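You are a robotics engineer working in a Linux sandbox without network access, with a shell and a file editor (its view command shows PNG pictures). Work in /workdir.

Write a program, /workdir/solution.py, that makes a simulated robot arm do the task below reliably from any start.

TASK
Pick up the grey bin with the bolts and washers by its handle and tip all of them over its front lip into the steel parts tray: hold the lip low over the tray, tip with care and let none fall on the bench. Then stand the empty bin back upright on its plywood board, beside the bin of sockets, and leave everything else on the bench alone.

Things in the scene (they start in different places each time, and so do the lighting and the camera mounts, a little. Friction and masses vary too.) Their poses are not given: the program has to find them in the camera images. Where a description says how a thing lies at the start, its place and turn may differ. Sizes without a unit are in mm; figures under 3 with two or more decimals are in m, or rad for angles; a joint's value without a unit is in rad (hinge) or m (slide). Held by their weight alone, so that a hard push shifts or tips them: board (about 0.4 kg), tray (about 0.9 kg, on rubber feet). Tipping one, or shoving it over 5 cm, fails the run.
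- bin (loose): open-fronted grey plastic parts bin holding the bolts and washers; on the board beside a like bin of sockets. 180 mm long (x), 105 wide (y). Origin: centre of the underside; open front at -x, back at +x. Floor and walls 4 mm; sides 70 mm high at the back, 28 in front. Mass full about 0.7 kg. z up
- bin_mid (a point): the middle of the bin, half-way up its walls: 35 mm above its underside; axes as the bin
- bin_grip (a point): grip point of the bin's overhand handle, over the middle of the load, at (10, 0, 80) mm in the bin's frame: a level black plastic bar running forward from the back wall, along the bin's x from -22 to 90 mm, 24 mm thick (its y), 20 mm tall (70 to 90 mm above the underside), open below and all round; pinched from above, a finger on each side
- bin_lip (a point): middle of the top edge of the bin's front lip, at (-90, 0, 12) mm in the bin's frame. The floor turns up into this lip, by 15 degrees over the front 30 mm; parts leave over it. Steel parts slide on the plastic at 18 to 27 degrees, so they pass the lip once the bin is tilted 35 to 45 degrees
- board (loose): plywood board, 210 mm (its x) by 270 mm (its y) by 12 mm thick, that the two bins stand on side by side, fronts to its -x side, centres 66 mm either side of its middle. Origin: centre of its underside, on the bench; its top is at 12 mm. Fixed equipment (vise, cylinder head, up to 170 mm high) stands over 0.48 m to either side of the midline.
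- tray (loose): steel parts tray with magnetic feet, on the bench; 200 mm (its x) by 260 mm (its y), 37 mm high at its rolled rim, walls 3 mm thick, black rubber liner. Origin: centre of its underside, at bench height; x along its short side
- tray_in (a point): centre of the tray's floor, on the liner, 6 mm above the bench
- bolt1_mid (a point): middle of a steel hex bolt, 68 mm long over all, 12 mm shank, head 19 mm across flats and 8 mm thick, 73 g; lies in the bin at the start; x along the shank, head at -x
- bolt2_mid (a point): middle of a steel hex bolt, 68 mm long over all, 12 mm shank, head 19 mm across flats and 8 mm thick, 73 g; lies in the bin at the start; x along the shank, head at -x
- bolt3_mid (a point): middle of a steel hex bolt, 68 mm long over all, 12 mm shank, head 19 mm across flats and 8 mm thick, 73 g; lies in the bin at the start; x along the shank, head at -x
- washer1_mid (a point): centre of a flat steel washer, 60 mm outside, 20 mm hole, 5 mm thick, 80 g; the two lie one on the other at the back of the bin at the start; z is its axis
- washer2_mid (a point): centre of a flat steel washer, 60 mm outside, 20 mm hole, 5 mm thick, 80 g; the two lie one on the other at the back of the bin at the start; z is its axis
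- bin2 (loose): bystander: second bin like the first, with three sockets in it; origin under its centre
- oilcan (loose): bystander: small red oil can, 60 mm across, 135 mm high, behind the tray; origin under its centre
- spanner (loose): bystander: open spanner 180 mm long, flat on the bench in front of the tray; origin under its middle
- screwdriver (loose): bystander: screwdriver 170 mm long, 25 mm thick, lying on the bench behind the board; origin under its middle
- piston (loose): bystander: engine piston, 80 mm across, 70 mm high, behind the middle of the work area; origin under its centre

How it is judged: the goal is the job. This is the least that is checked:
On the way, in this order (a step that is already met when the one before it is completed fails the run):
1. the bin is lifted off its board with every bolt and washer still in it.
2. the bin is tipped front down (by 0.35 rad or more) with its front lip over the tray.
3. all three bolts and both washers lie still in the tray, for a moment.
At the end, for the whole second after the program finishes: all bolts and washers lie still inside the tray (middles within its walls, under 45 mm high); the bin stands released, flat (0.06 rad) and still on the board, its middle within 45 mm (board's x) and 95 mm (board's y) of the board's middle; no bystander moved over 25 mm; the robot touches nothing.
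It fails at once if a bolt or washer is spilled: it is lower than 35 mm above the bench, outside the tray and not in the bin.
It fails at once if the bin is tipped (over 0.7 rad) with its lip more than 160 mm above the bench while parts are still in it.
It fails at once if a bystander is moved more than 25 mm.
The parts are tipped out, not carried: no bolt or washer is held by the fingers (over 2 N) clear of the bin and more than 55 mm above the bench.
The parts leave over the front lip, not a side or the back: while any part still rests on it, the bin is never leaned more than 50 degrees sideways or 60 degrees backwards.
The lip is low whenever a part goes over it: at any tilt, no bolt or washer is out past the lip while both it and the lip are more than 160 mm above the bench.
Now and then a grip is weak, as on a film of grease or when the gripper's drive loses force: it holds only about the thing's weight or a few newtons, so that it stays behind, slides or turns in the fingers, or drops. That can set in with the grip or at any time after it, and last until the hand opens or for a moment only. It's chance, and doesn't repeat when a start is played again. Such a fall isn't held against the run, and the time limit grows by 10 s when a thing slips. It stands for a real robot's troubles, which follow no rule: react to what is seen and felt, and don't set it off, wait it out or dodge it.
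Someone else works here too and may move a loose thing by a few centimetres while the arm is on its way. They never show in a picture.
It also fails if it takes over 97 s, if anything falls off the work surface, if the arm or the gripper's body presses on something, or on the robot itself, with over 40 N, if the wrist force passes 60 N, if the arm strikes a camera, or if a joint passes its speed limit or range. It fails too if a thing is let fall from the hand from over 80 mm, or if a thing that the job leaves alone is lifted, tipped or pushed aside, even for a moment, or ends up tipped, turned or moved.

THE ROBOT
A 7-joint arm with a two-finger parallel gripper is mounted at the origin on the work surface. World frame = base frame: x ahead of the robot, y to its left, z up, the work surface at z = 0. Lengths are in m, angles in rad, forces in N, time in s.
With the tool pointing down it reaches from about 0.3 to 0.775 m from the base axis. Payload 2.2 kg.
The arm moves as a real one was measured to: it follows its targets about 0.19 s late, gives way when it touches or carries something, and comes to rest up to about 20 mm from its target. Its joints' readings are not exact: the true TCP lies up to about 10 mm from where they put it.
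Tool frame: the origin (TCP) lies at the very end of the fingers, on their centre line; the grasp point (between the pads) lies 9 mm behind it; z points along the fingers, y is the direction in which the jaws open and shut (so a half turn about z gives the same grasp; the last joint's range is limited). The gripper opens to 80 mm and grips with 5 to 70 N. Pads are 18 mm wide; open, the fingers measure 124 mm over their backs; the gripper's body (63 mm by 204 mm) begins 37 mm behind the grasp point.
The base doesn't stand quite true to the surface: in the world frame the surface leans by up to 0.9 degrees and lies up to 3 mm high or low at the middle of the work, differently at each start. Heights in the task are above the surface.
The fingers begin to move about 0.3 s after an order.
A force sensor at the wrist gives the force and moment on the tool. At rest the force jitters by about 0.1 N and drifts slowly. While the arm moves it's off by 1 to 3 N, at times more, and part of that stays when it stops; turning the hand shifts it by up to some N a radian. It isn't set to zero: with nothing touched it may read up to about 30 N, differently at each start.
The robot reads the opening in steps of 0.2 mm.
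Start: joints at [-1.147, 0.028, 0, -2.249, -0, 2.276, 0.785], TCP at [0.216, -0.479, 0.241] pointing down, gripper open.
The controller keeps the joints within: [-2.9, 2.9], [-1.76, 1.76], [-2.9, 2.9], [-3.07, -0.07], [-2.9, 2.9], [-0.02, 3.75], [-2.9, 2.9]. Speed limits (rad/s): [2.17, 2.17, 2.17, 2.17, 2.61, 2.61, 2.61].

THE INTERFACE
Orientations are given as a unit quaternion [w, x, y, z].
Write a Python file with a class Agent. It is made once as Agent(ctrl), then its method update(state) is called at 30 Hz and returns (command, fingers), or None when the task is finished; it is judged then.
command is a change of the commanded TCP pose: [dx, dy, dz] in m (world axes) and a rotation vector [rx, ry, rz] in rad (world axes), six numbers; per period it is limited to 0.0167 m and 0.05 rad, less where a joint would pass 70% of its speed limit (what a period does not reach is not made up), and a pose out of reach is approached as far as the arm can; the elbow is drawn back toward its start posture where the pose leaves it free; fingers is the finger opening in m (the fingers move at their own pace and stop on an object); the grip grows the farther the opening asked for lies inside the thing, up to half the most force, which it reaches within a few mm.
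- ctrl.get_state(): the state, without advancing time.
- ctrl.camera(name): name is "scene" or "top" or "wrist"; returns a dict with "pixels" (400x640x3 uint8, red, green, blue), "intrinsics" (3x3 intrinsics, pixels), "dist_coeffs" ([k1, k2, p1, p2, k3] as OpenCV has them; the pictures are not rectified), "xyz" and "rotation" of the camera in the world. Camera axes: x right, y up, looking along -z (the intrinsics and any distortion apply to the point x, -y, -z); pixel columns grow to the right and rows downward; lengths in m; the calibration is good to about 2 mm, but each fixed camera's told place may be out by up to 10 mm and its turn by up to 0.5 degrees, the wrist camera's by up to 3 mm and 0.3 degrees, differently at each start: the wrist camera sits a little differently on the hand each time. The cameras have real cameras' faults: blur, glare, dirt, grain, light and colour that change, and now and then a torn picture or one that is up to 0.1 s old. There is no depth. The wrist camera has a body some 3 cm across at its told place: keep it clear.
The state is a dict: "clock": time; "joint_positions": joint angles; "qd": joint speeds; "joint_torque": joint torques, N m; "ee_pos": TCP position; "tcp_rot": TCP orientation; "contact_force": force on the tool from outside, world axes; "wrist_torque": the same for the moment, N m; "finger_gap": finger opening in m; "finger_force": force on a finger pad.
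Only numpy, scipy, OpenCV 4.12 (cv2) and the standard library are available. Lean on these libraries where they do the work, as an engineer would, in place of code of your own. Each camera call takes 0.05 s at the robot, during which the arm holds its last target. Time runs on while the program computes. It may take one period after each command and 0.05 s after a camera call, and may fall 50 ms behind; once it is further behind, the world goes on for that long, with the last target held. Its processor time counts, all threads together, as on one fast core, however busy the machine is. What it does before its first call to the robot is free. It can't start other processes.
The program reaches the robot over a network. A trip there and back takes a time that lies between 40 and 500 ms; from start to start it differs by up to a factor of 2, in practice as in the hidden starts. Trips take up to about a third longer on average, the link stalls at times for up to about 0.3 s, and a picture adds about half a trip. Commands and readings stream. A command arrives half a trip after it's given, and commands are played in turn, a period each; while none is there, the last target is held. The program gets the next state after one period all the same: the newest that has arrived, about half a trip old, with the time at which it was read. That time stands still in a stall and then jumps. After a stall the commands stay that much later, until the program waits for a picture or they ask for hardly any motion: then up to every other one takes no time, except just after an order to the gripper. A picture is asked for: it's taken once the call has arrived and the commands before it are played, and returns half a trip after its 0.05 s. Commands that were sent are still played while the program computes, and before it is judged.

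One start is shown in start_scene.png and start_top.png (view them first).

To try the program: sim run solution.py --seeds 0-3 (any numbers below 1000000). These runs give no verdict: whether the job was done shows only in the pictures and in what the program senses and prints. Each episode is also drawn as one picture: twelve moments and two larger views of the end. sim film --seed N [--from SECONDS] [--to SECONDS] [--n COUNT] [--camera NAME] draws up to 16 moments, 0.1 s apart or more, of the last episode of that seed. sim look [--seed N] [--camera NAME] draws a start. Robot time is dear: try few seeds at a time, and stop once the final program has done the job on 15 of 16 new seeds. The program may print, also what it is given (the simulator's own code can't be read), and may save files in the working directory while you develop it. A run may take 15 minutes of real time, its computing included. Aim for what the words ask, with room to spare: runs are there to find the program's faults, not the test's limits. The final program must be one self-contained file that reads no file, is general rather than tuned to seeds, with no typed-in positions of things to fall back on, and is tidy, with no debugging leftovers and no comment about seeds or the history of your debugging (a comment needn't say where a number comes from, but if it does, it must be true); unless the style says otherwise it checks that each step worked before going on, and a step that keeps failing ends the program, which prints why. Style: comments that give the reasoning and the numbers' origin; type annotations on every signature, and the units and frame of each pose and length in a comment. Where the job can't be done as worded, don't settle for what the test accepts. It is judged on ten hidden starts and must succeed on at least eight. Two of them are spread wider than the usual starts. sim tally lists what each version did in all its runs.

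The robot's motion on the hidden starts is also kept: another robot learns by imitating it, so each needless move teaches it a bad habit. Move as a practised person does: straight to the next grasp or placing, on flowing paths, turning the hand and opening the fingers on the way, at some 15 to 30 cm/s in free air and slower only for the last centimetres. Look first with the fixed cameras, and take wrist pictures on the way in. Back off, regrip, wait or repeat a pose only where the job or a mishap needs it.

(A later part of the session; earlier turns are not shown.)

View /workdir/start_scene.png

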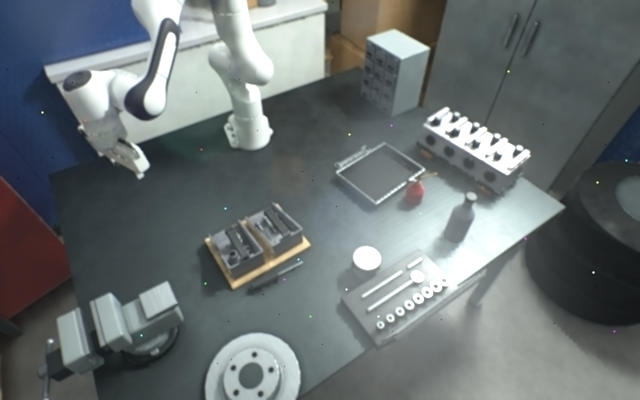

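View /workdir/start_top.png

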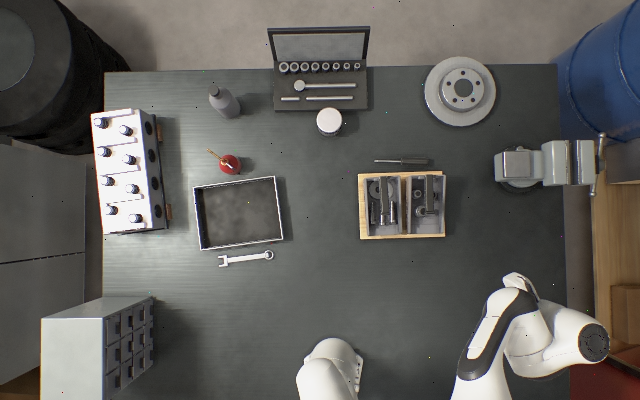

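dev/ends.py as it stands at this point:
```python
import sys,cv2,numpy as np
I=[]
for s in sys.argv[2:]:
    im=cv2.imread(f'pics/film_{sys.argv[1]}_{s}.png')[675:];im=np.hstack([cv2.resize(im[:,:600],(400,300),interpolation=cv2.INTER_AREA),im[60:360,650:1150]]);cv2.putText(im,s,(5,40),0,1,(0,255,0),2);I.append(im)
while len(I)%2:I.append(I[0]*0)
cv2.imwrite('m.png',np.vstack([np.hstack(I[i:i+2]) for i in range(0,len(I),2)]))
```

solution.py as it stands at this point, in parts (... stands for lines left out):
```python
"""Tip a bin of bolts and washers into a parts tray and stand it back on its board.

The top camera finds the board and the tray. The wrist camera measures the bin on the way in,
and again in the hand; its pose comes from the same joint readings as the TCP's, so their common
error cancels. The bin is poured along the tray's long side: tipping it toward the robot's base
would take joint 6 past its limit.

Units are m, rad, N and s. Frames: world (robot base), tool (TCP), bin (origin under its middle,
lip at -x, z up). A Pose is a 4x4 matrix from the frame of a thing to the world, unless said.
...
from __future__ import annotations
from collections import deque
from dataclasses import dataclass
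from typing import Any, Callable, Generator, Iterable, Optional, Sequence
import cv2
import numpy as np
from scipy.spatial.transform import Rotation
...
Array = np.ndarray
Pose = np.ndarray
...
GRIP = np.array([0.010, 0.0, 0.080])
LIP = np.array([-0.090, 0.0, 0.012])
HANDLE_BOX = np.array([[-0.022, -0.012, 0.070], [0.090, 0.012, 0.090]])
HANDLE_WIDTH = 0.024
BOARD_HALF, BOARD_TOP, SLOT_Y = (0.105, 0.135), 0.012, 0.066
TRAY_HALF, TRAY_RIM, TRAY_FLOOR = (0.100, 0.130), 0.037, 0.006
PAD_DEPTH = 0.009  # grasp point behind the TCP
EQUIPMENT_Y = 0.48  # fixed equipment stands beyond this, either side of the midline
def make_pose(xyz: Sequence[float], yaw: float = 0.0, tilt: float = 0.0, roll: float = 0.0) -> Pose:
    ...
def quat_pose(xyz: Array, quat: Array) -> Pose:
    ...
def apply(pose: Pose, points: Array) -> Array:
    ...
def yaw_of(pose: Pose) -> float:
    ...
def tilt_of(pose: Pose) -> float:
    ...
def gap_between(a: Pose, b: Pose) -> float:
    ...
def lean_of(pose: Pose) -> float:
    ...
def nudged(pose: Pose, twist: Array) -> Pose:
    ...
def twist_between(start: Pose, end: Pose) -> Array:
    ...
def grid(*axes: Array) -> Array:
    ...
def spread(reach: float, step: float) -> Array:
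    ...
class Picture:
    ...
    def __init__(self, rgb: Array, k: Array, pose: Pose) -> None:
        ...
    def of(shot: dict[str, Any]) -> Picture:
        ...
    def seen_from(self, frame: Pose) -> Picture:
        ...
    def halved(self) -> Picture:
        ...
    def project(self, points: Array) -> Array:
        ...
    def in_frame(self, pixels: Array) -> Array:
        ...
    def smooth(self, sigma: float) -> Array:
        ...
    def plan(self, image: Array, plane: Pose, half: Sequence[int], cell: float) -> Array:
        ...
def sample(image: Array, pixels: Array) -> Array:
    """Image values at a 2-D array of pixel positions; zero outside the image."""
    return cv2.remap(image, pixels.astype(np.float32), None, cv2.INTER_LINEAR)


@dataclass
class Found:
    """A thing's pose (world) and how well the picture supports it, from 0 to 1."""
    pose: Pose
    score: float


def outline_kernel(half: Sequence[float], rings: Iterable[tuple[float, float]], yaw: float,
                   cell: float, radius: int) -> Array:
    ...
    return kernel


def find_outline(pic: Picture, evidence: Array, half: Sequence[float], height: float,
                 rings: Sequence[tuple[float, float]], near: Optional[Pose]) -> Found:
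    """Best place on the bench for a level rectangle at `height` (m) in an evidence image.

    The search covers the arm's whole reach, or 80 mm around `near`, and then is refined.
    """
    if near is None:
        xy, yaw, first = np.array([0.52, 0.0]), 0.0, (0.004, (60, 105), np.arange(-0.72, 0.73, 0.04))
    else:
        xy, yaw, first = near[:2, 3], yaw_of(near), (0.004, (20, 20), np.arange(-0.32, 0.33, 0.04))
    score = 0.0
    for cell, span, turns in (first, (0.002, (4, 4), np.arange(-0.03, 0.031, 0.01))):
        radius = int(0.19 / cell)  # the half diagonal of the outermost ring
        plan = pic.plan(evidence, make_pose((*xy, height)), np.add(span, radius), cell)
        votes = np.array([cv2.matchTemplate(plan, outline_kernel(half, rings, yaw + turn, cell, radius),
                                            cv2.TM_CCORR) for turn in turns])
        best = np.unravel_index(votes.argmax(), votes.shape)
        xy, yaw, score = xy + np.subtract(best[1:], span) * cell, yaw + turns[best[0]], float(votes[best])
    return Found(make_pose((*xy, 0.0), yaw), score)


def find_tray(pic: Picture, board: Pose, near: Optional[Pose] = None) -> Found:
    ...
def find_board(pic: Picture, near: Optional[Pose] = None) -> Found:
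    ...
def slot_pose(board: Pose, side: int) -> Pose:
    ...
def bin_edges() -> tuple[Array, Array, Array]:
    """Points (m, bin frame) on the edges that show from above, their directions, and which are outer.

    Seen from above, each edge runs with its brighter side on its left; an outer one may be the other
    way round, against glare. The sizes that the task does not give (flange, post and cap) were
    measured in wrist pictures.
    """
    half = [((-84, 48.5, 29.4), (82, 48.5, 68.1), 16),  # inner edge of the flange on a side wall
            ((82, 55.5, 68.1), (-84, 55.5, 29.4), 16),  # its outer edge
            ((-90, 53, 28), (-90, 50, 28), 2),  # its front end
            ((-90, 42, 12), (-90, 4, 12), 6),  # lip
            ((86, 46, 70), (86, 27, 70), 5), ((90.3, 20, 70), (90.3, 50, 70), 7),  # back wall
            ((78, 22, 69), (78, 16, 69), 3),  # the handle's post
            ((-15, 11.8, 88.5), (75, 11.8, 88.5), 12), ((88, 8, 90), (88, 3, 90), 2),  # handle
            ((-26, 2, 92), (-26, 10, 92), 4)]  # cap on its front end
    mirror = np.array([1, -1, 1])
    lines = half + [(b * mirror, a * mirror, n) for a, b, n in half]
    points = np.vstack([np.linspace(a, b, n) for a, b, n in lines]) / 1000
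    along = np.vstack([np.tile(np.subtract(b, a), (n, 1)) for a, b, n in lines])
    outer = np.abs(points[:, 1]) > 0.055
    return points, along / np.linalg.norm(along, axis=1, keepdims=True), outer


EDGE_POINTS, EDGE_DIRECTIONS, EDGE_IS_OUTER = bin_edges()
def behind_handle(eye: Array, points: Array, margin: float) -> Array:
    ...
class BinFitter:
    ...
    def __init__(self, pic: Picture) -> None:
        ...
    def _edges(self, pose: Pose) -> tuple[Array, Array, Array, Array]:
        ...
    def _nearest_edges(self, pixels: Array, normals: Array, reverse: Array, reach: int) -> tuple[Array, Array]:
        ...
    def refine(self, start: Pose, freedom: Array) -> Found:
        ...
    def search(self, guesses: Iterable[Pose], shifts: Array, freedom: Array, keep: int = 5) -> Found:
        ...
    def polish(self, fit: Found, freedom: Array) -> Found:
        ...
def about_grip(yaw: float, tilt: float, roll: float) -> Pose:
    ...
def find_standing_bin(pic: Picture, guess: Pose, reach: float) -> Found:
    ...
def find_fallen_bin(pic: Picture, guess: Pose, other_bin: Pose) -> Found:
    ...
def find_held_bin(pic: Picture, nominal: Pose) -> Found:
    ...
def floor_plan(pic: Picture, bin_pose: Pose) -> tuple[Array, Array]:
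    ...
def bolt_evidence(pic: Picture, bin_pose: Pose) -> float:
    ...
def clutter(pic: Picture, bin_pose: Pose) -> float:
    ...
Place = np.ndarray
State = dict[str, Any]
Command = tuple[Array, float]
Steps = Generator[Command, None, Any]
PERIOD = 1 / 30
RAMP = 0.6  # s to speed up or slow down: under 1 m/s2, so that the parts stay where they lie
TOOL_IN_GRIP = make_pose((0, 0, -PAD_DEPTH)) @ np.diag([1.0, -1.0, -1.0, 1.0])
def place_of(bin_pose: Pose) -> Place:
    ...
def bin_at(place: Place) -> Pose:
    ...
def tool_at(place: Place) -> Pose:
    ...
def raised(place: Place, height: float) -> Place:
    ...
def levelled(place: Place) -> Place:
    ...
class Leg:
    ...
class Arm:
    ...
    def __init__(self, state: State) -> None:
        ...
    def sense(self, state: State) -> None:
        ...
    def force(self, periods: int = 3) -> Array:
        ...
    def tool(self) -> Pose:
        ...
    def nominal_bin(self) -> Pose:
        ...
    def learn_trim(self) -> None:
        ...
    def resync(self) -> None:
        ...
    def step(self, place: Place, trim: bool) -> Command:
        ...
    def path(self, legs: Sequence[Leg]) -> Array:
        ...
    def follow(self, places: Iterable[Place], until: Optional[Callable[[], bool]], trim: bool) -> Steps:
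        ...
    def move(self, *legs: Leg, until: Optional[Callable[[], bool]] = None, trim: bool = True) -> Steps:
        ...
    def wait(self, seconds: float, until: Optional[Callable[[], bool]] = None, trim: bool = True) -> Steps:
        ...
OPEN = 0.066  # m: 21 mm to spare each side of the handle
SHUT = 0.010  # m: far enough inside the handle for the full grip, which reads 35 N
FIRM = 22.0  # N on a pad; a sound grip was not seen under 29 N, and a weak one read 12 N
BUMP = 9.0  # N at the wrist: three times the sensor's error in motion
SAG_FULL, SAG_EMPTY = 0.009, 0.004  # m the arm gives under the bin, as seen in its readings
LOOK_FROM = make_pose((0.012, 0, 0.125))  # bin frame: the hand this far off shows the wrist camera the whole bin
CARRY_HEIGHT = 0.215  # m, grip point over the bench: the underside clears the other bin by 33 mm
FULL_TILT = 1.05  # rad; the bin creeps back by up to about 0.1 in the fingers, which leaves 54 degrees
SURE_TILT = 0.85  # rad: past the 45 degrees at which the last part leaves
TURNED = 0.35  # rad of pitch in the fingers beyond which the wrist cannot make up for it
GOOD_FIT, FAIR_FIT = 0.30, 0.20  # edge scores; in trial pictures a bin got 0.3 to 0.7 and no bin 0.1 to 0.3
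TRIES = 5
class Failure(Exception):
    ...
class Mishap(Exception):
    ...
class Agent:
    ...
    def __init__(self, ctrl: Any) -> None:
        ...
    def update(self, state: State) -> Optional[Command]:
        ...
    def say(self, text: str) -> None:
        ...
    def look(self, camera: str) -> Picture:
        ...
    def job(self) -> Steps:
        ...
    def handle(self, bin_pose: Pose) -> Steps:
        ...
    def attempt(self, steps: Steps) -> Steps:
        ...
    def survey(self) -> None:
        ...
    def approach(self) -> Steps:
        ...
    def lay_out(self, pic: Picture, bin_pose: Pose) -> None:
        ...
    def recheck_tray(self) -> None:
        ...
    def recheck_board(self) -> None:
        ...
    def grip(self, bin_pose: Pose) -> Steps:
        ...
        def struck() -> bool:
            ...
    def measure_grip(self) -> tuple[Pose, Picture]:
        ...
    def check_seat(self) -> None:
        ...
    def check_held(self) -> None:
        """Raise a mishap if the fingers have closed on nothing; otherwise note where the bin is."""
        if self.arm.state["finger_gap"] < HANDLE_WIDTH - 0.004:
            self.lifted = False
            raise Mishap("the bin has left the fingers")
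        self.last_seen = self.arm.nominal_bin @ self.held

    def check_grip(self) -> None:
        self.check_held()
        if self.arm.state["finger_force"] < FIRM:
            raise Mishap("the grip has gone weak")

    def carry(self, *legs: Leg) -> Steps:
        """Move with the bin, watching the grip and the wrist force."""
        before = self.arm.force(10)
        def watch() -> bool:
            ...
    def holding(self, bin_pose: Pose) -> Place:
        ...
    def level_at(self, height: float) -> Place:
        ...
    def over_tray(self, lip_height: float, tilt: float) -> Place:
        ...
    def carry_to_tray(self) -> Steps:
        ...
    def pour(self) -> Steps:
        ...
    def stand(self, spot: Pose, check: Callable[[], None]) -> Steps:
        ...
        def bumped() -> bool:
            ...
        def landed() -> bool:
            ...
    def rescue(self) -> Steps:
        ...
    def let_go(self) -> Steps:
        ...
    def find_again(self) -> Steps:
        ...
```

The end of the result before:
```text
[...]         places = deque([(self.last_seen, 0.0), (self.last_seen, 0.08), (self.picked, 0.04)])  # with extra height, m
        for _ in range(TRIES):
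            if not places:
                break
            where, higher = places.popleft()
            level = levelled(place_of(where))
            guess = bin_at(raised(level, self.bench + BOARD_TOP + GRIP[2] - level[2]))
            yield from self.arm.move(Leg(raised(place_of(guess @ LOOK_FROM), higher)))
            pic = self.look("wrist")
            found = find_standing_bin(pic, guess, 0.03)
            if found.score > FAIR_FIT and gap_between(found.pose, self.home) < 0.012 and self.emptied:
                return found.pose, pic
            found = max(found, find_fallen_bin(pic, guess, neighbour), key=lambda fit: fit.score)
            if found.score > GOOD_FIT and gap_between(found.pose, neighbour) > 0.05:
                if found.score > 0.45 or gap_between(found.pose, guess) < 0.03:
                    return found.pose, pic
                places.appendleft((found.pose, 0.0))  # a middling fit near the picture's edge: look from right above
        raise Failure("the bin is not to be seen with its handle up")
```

```bash
cd /workdir; python3 - <<'E'
c=open('solution.py').read()
def rep(a,b):
    global c
    assert c.count(a)==1,(a,c.count(a)); c=c.replace(a,b)
rep("supports it, from 0 to 1.","supports it: 0 for not at all, about 1 at best.")
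rep("The search covers the arm's whole reach, or","The search covers the bench within reach ahead of the arm, or")
rep("    half = [((-84, 48.5","    # The +y half, as (from, to, number of points), in mm.\n    half = [((-84, 48.5")
rep("The top camera finds the board and the tray. The wrist camera measures the bin on the way in,","The fixed cameras find the board and the tray. The wrist camera measures the bin on the way in,")
rep('''    def check_grip(self) -> None:
''','''    def check_grip(self) -> None:
        """As check_held, but a fall in the pad force is a mishap too."""
''')
open('solution.py','w').write(c)
import ast
for n in ast.walk(ast.parse(c)):
    if isinstance(n,ast.FunctionDef) and (n.returns is None or any(a.annotation is None and a.arg!='self' for a in n.args.args)): print('unannotated',n.name)
E
grep -n -i "dbg\|seed\|open(" solution.py; sim run solution.py --seeds 1000-1015 > out.txt; grep -v "drawn\|printed" out.txt | sed 's/peaks.*limit)//'; n=$(grep -o "film_[0-9]*" out.txt | tail -1 | cut -d_ -f2); python3 dev/ends.py $n $(seq 1000 1007); cp m.png m2.png; python3 dev/ends.py $n $(seq 1008 1015)
```

View /workdir/m2.png

View /workdir/m.png

```text
seed 1000: ran (24.15 s, 0.39 s of it while the program computed)
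  : {'wrist_N': 9.11, 'joint_speed': 0.49}
     22.3 s  Done: the empty bin stands on its board.
seed 1001: ran (23.57 s, 0.4 s of it while the program computed)
  : {'wrist_N': 8.45, 'joint_speed': 0.43}
     13.7 s  The board was moved.
     21.9 s  Done: the empty bin stands on its board.
seed 1002: ran (24.47 s, 0.47 s of it while the program computed)
  : {'wrist_N': 7.96, 'joint_speed': 0.49}
     22.7 s  Done: the empty bin stands on its board.
seed 1003: ran (23.11 s, 0.39 s of it while the program computed)
  : {'wrist_N': 8.23, 'joint_speed': 0.35}
     21.3 s  Done: the empty bin stands on its board.
seed 1004: ran (28.79 s, 1.02 s of it while the program computed)
  : {'wrist_N': 9.44, 'joint_speed': 0.35}
      5.8 s  Mishap: the bin has left the fingers.
     27.1 s  Done: the empty bin stands on its board.
seed 1005: ran (22.55 s, 0.34 s of it while the program computed)
  : {'wrist_N': 8.83, 'joint_speed': 0.29}
     20.7 s  Done: the empty bin stands on its board.
seed 1006: ran (22.37 s, 0.35 s of it while the program computed)
  : {'wrist_N': 8.86, 'joint_speed': 0.53}
     20.8 s  Done: the empty bin stands on its board.
seed 1007: ran (23.78 s, 0.4 s of it while the program computed)
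  : {'wrist_N': 9.06, 'joint_speed': 0.48}
     22.1 s  Done: the empty bin stands on its board.
seed 1008: ran (28.08 s, 0.85 s of it while the program computed)
  : {'wrist_N': 8.48, 'joint_speed': 0.49}
      6.6 s  Mishap: the grip has gone weak.
     26.4 s  Done: the empty bin stands on its board.
seed 1009: ran (23.41 s, 0.29 s of it while the program computed)
  : {'wrist_N': 8.26, 'joint_speed': 0.41}
     21.7 s  Done: the empty bin stands on its board.
seed 1010: ran (23.25 s, 0.49 s of it while the program computed)
  : {'wrist_N': 8.04, 'joint_speed': 0.49}
     21.6 s  Done: the empty bin stands on its board.
seed 1011: ran (24.68 s, 0.41 s of it while the program computed)
  : {'wrist_N': 8.03, 'joint_speed': 0.5}
     22.8 s  Done: the empty bin stands on its board.
seed 1012: ran (28.22 s, 0.94 s of it while the program computed)
  : {'wrist_N': 8.29, 'joint_speed': 0.43}
      6.5 s  Mishap: the bin has left the fingers.
     26.5 s  Done: the empty bin stands on its board.
seed 1013: ran (22.25 s, 0.46 s of it while the program computed)
  : {'wrist_N': 8.62, 'joint_speed': 0.41}
     20.7 s  Done: the empty bin stands on its board.
seed 1014: ran (23.22 s, 0.39 s of it while the program computed)
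  : {'wrist_N': 8.25, 'joint_speed': 0.49}
     21.6 s  Done: the empty bin stands on its board.
seed 1015: ran (42.71 s, 1.51 s of it while the program computed)
  : {'wrist_N': 8.19, 'joint_speed': 0.56}
      7.9 s  Mishap: the bin has left the fingers.
     19.5 s  Mishap: the grip has gone weak.
     40.9 s  Done: the empty bin stands on its board.
16 run
```

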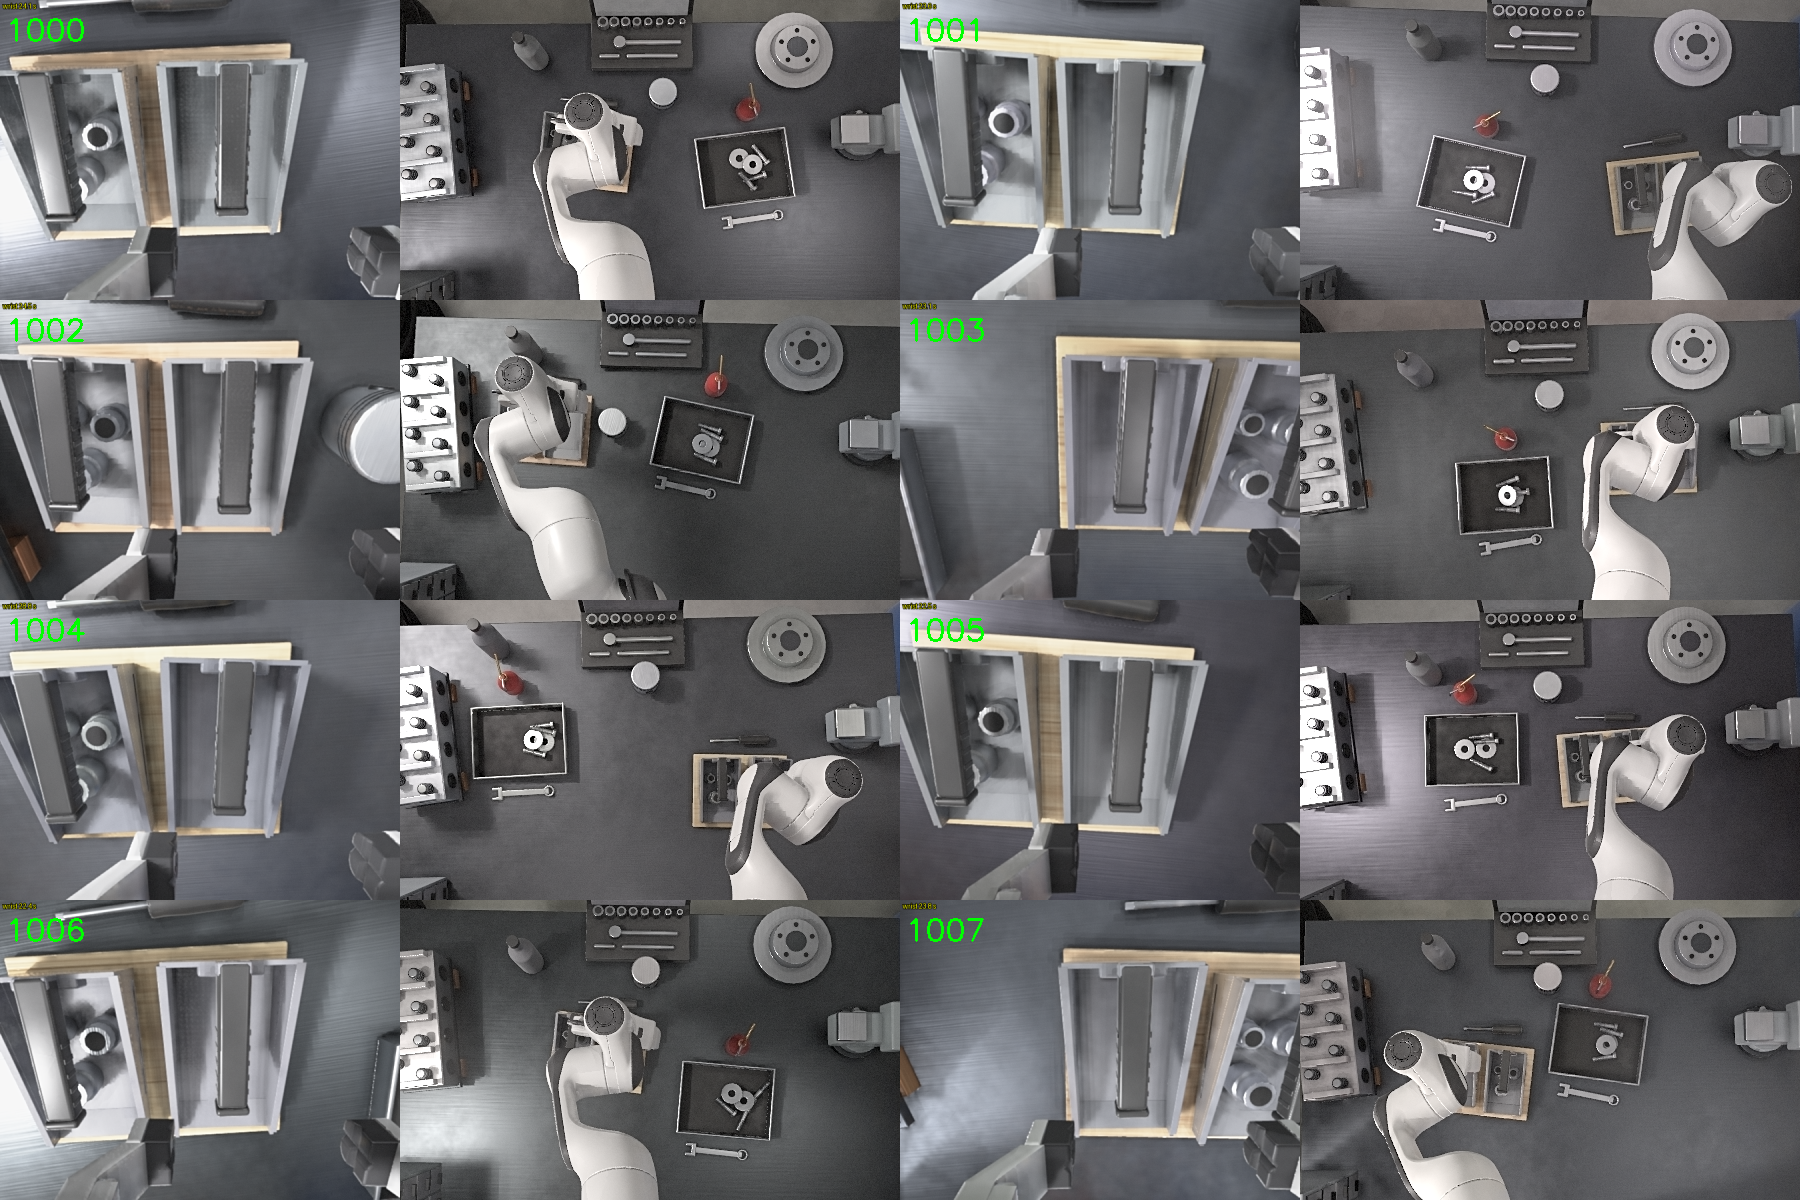

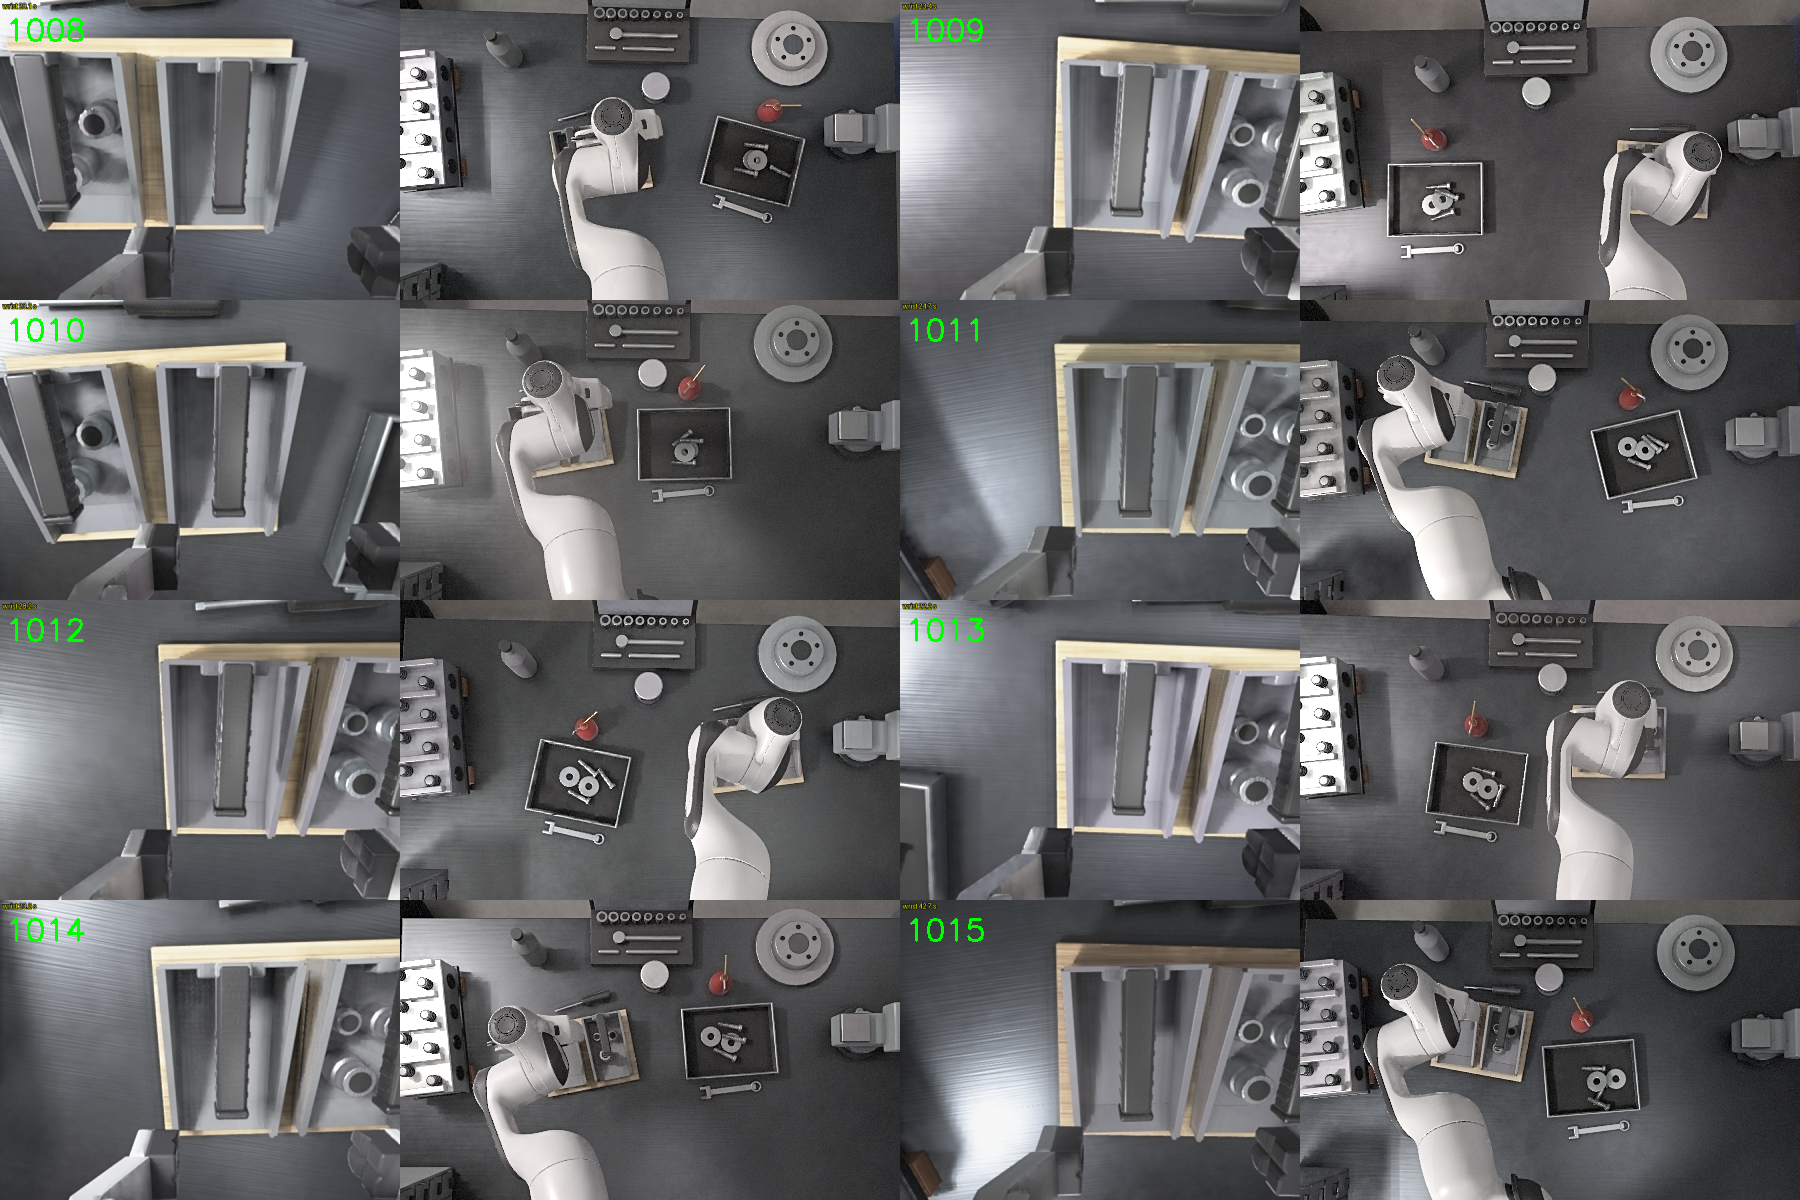

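```bash
cd /workdir; n=$(grep -o "film_[0-9]*" out.txt | tail -1 | cut -d_ -f2); python3 - <<E
import cv2,numpy as np
cv2.imwrite('m.png',np.vstack([cv2.imread(f'pics/film_${n}_{s}.png')[:675] for s in (1002,1001)]))
E
sim film --seed 1015 --from 6 --to 30 --n 16 --camera scene; sim tally | tail -8
```

View /workdir/m.png

```text
picture: /workdir/pics/part_1_1015.png
version 12, dev/inj_dropback.py: 1 runs, on seeds 44; peak wrist force 8 N, highest fall 71 mm, largest shift of a thing to be left alone 0 mm
version 13, dev/inj_stay.py: 1 runs, on seeds 45; peak wrist force 9 N, highest fall 1 mm, largest shift of a thing to be left alone 0 mm
version 14, dev/inj_stay.py: 1 runs, on seeds 45; peak wrist force 9 N, highest fall 5 mm, largest shift of a thing to be left alone 0 mm
version 15, dev/inj_dropback.py: 1 runs, on seeds 46; peak wrist force 8 N, highest fall 60 mm, largest shift of a thing to be left alone 0 mm
version 16, dev/inj_weak.py: 1 runs, on seeds 47; peak wrist force 8 N, highest fall 6 mm, largest shift of a thing to be left alone 0 mm
version 17, dev/inj_turnback.py: 1 runs, on seeds 48; peak wrist force 20 N, highest fall 25 mm, largest shift of a thing to be left alone 0 mm
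version 18, dev/inj_moved.py: 1 runs, on seeds 49; peak wrist force 9 N, highest fall 5 mm, largest shift of a thing to be left alone 0 mm
version 19, solution.py as it stands: 16 runs, on seeds 1000-1015; peak wrist force 9 N, highest fall 10 mm, largest shift of a thing to be left alone 0 mm
```

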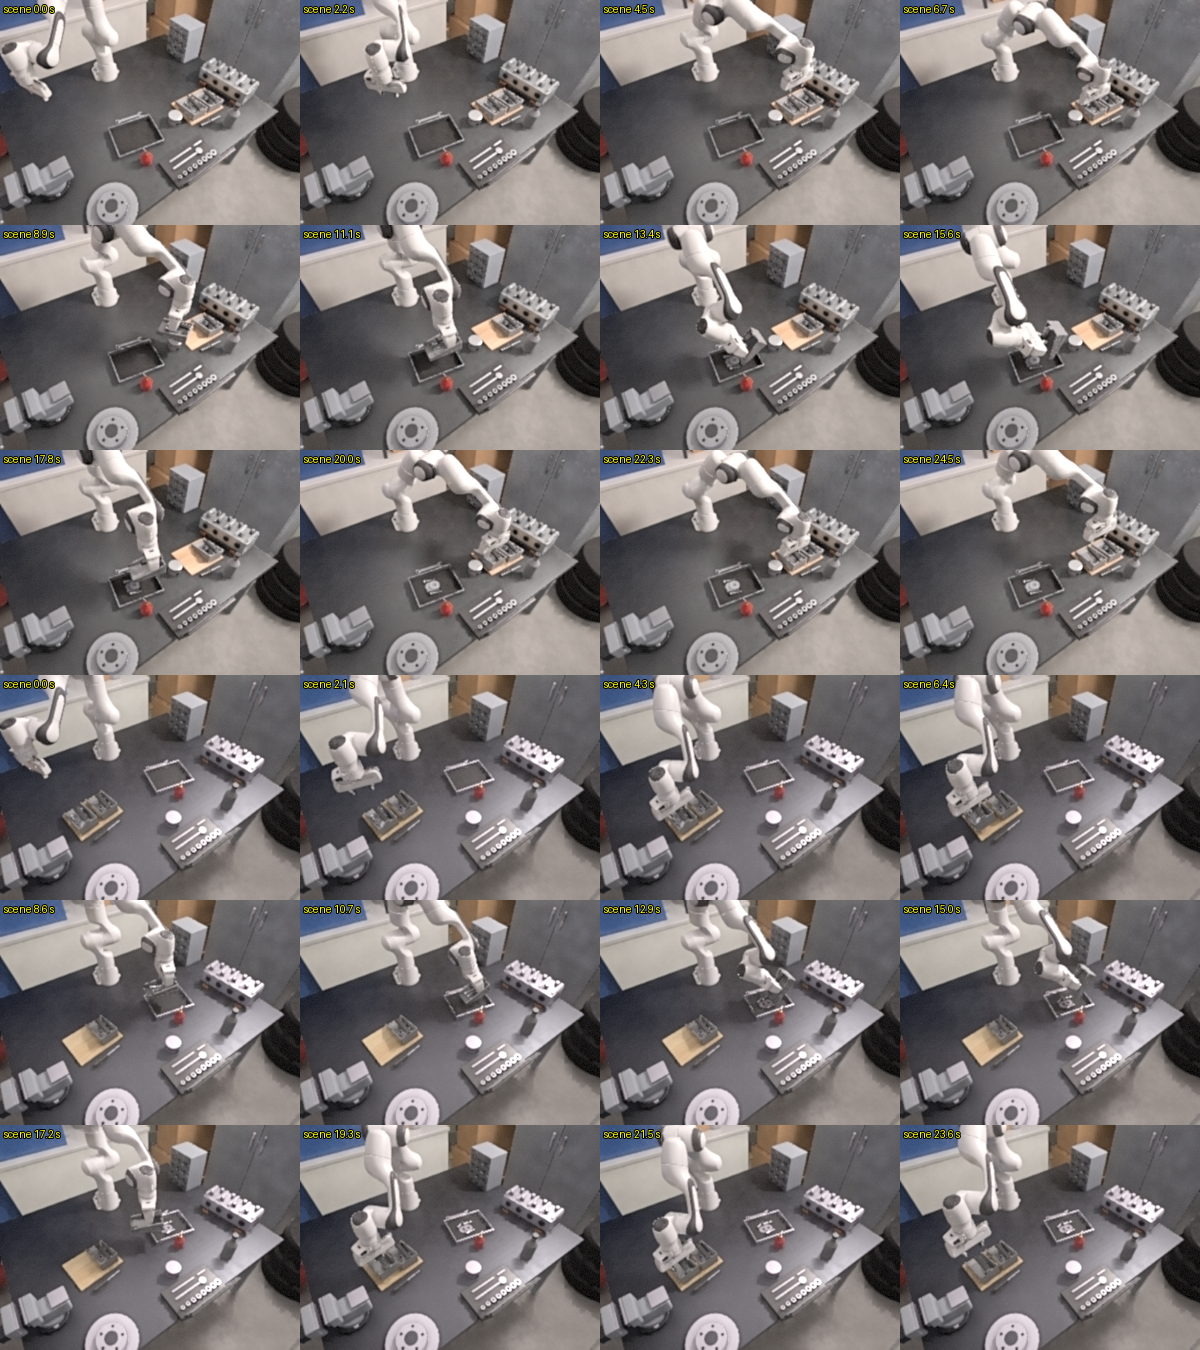

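View /workdir/pics/part_1_1015.png

```bash
cd /workdir; sim tally | head -12 | cut -c1-190; rm -rf m.png m2.png m3.png out.txt data __pycache__ dev/__pycache__; ls; wc -l solution.py
```

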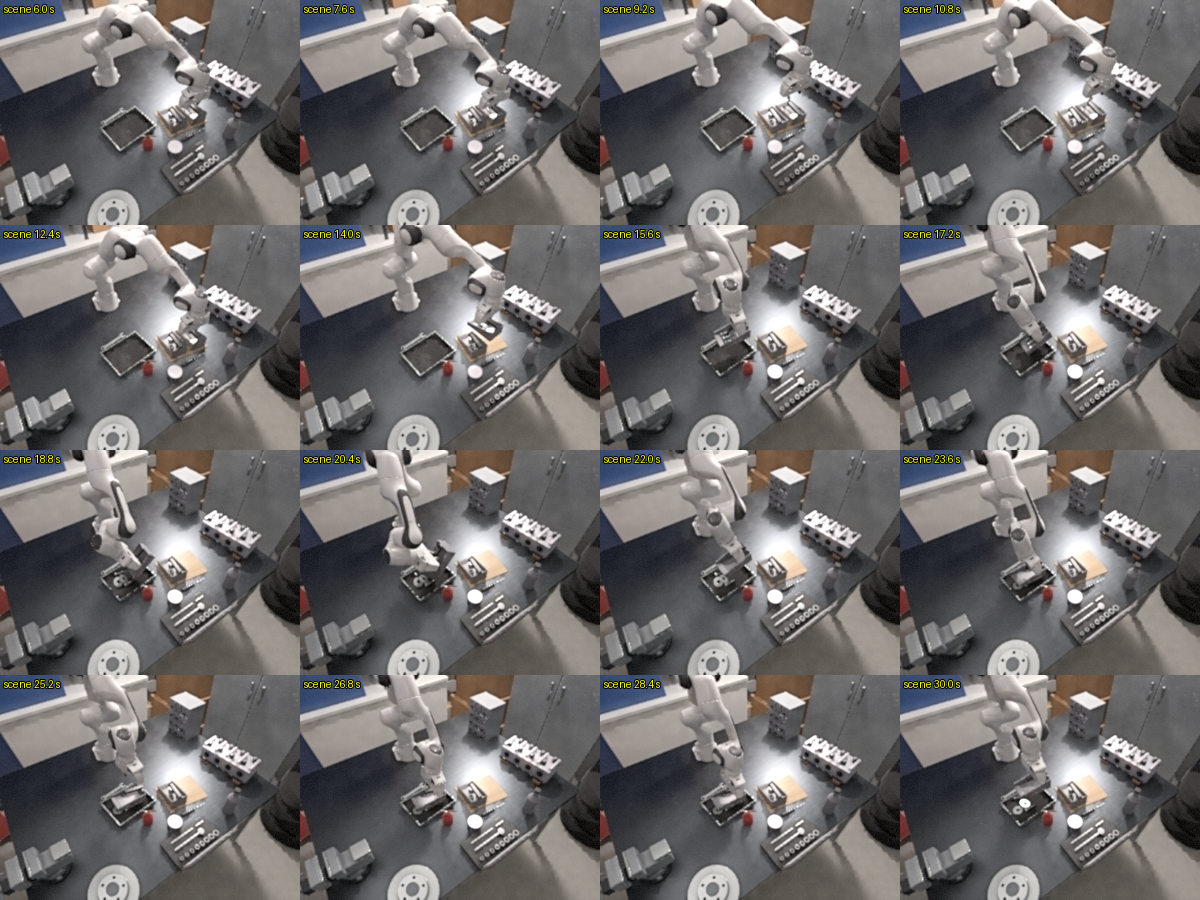

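```text
versions 1-7: 54 runs
version 8, dev/inj_turn.py: 1 runs, on seeds 40; peak wrist force 9 N, highest fall 11 mm, largest shift of a thing to be left alone 0 mm
version 9, dev/inj_droppour.py: 1 runs, on seeds 41; peak wrist force 9 N, highest fall 34 mm, largest shift of a thing to be left alone 0 mm
version 10, dev/inj_turn.py: 1 runs, on seeds 42; peak wrist force 9 N, highest fall 8 mm, largest shift of a thing to be left alone 0 mm
version 11, dev/inj_carry.py: 1 runs, on seeds 43; peak wrist force 9 N, highest fall 9 mm, largest shift of a thing to be left alone 0 mm
version 12, dev/inj_dropback.py: 1 runs, on seeds 44; peak wrist force 8 N, highest fall 71 mm, largest shift of a thing to be left alone 0 mm
version 13, dev/inj_stay.py: 1 runs, on seeds 45; peak wrist force 9 N, highest fall 1 mm, largest shift of a thing to be left alone 0 mm
version 14, dev/inj_stay.py: 1 runs, on seeds 45; peak wrist force 9 N, highest fall 5 mm, largest shift of a thing to be left alone 0 mm
version 15, dev/inj_dropback.py: 1 runs, on seeds 46; peak wrist force 8 N, highest fall 60 mm, largest shift of a thing to be left alone 0 mm
version 16, dev/inj_weak.py: 1 runs, on seeds 47; peak wrist force 8 N, highest fall 6 mm, largest shift of a thing to be left alone 0 mm
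version 17, dev/inj_turnback.py: 1 runs, on seeds 48; peak wrist force 20 N, highest fall 25 mm, largest shift of a thing to be left alone 0 mm
version 18, dev/inj_moved.py: 1 runs, on seeds 49; peak wrist force 9 N, highest fall 5 mm, largest shift of a thing to be left alone 0 mm
dev
pics
solution.py
start_scene.png
start_top.png
913 solution.py
```

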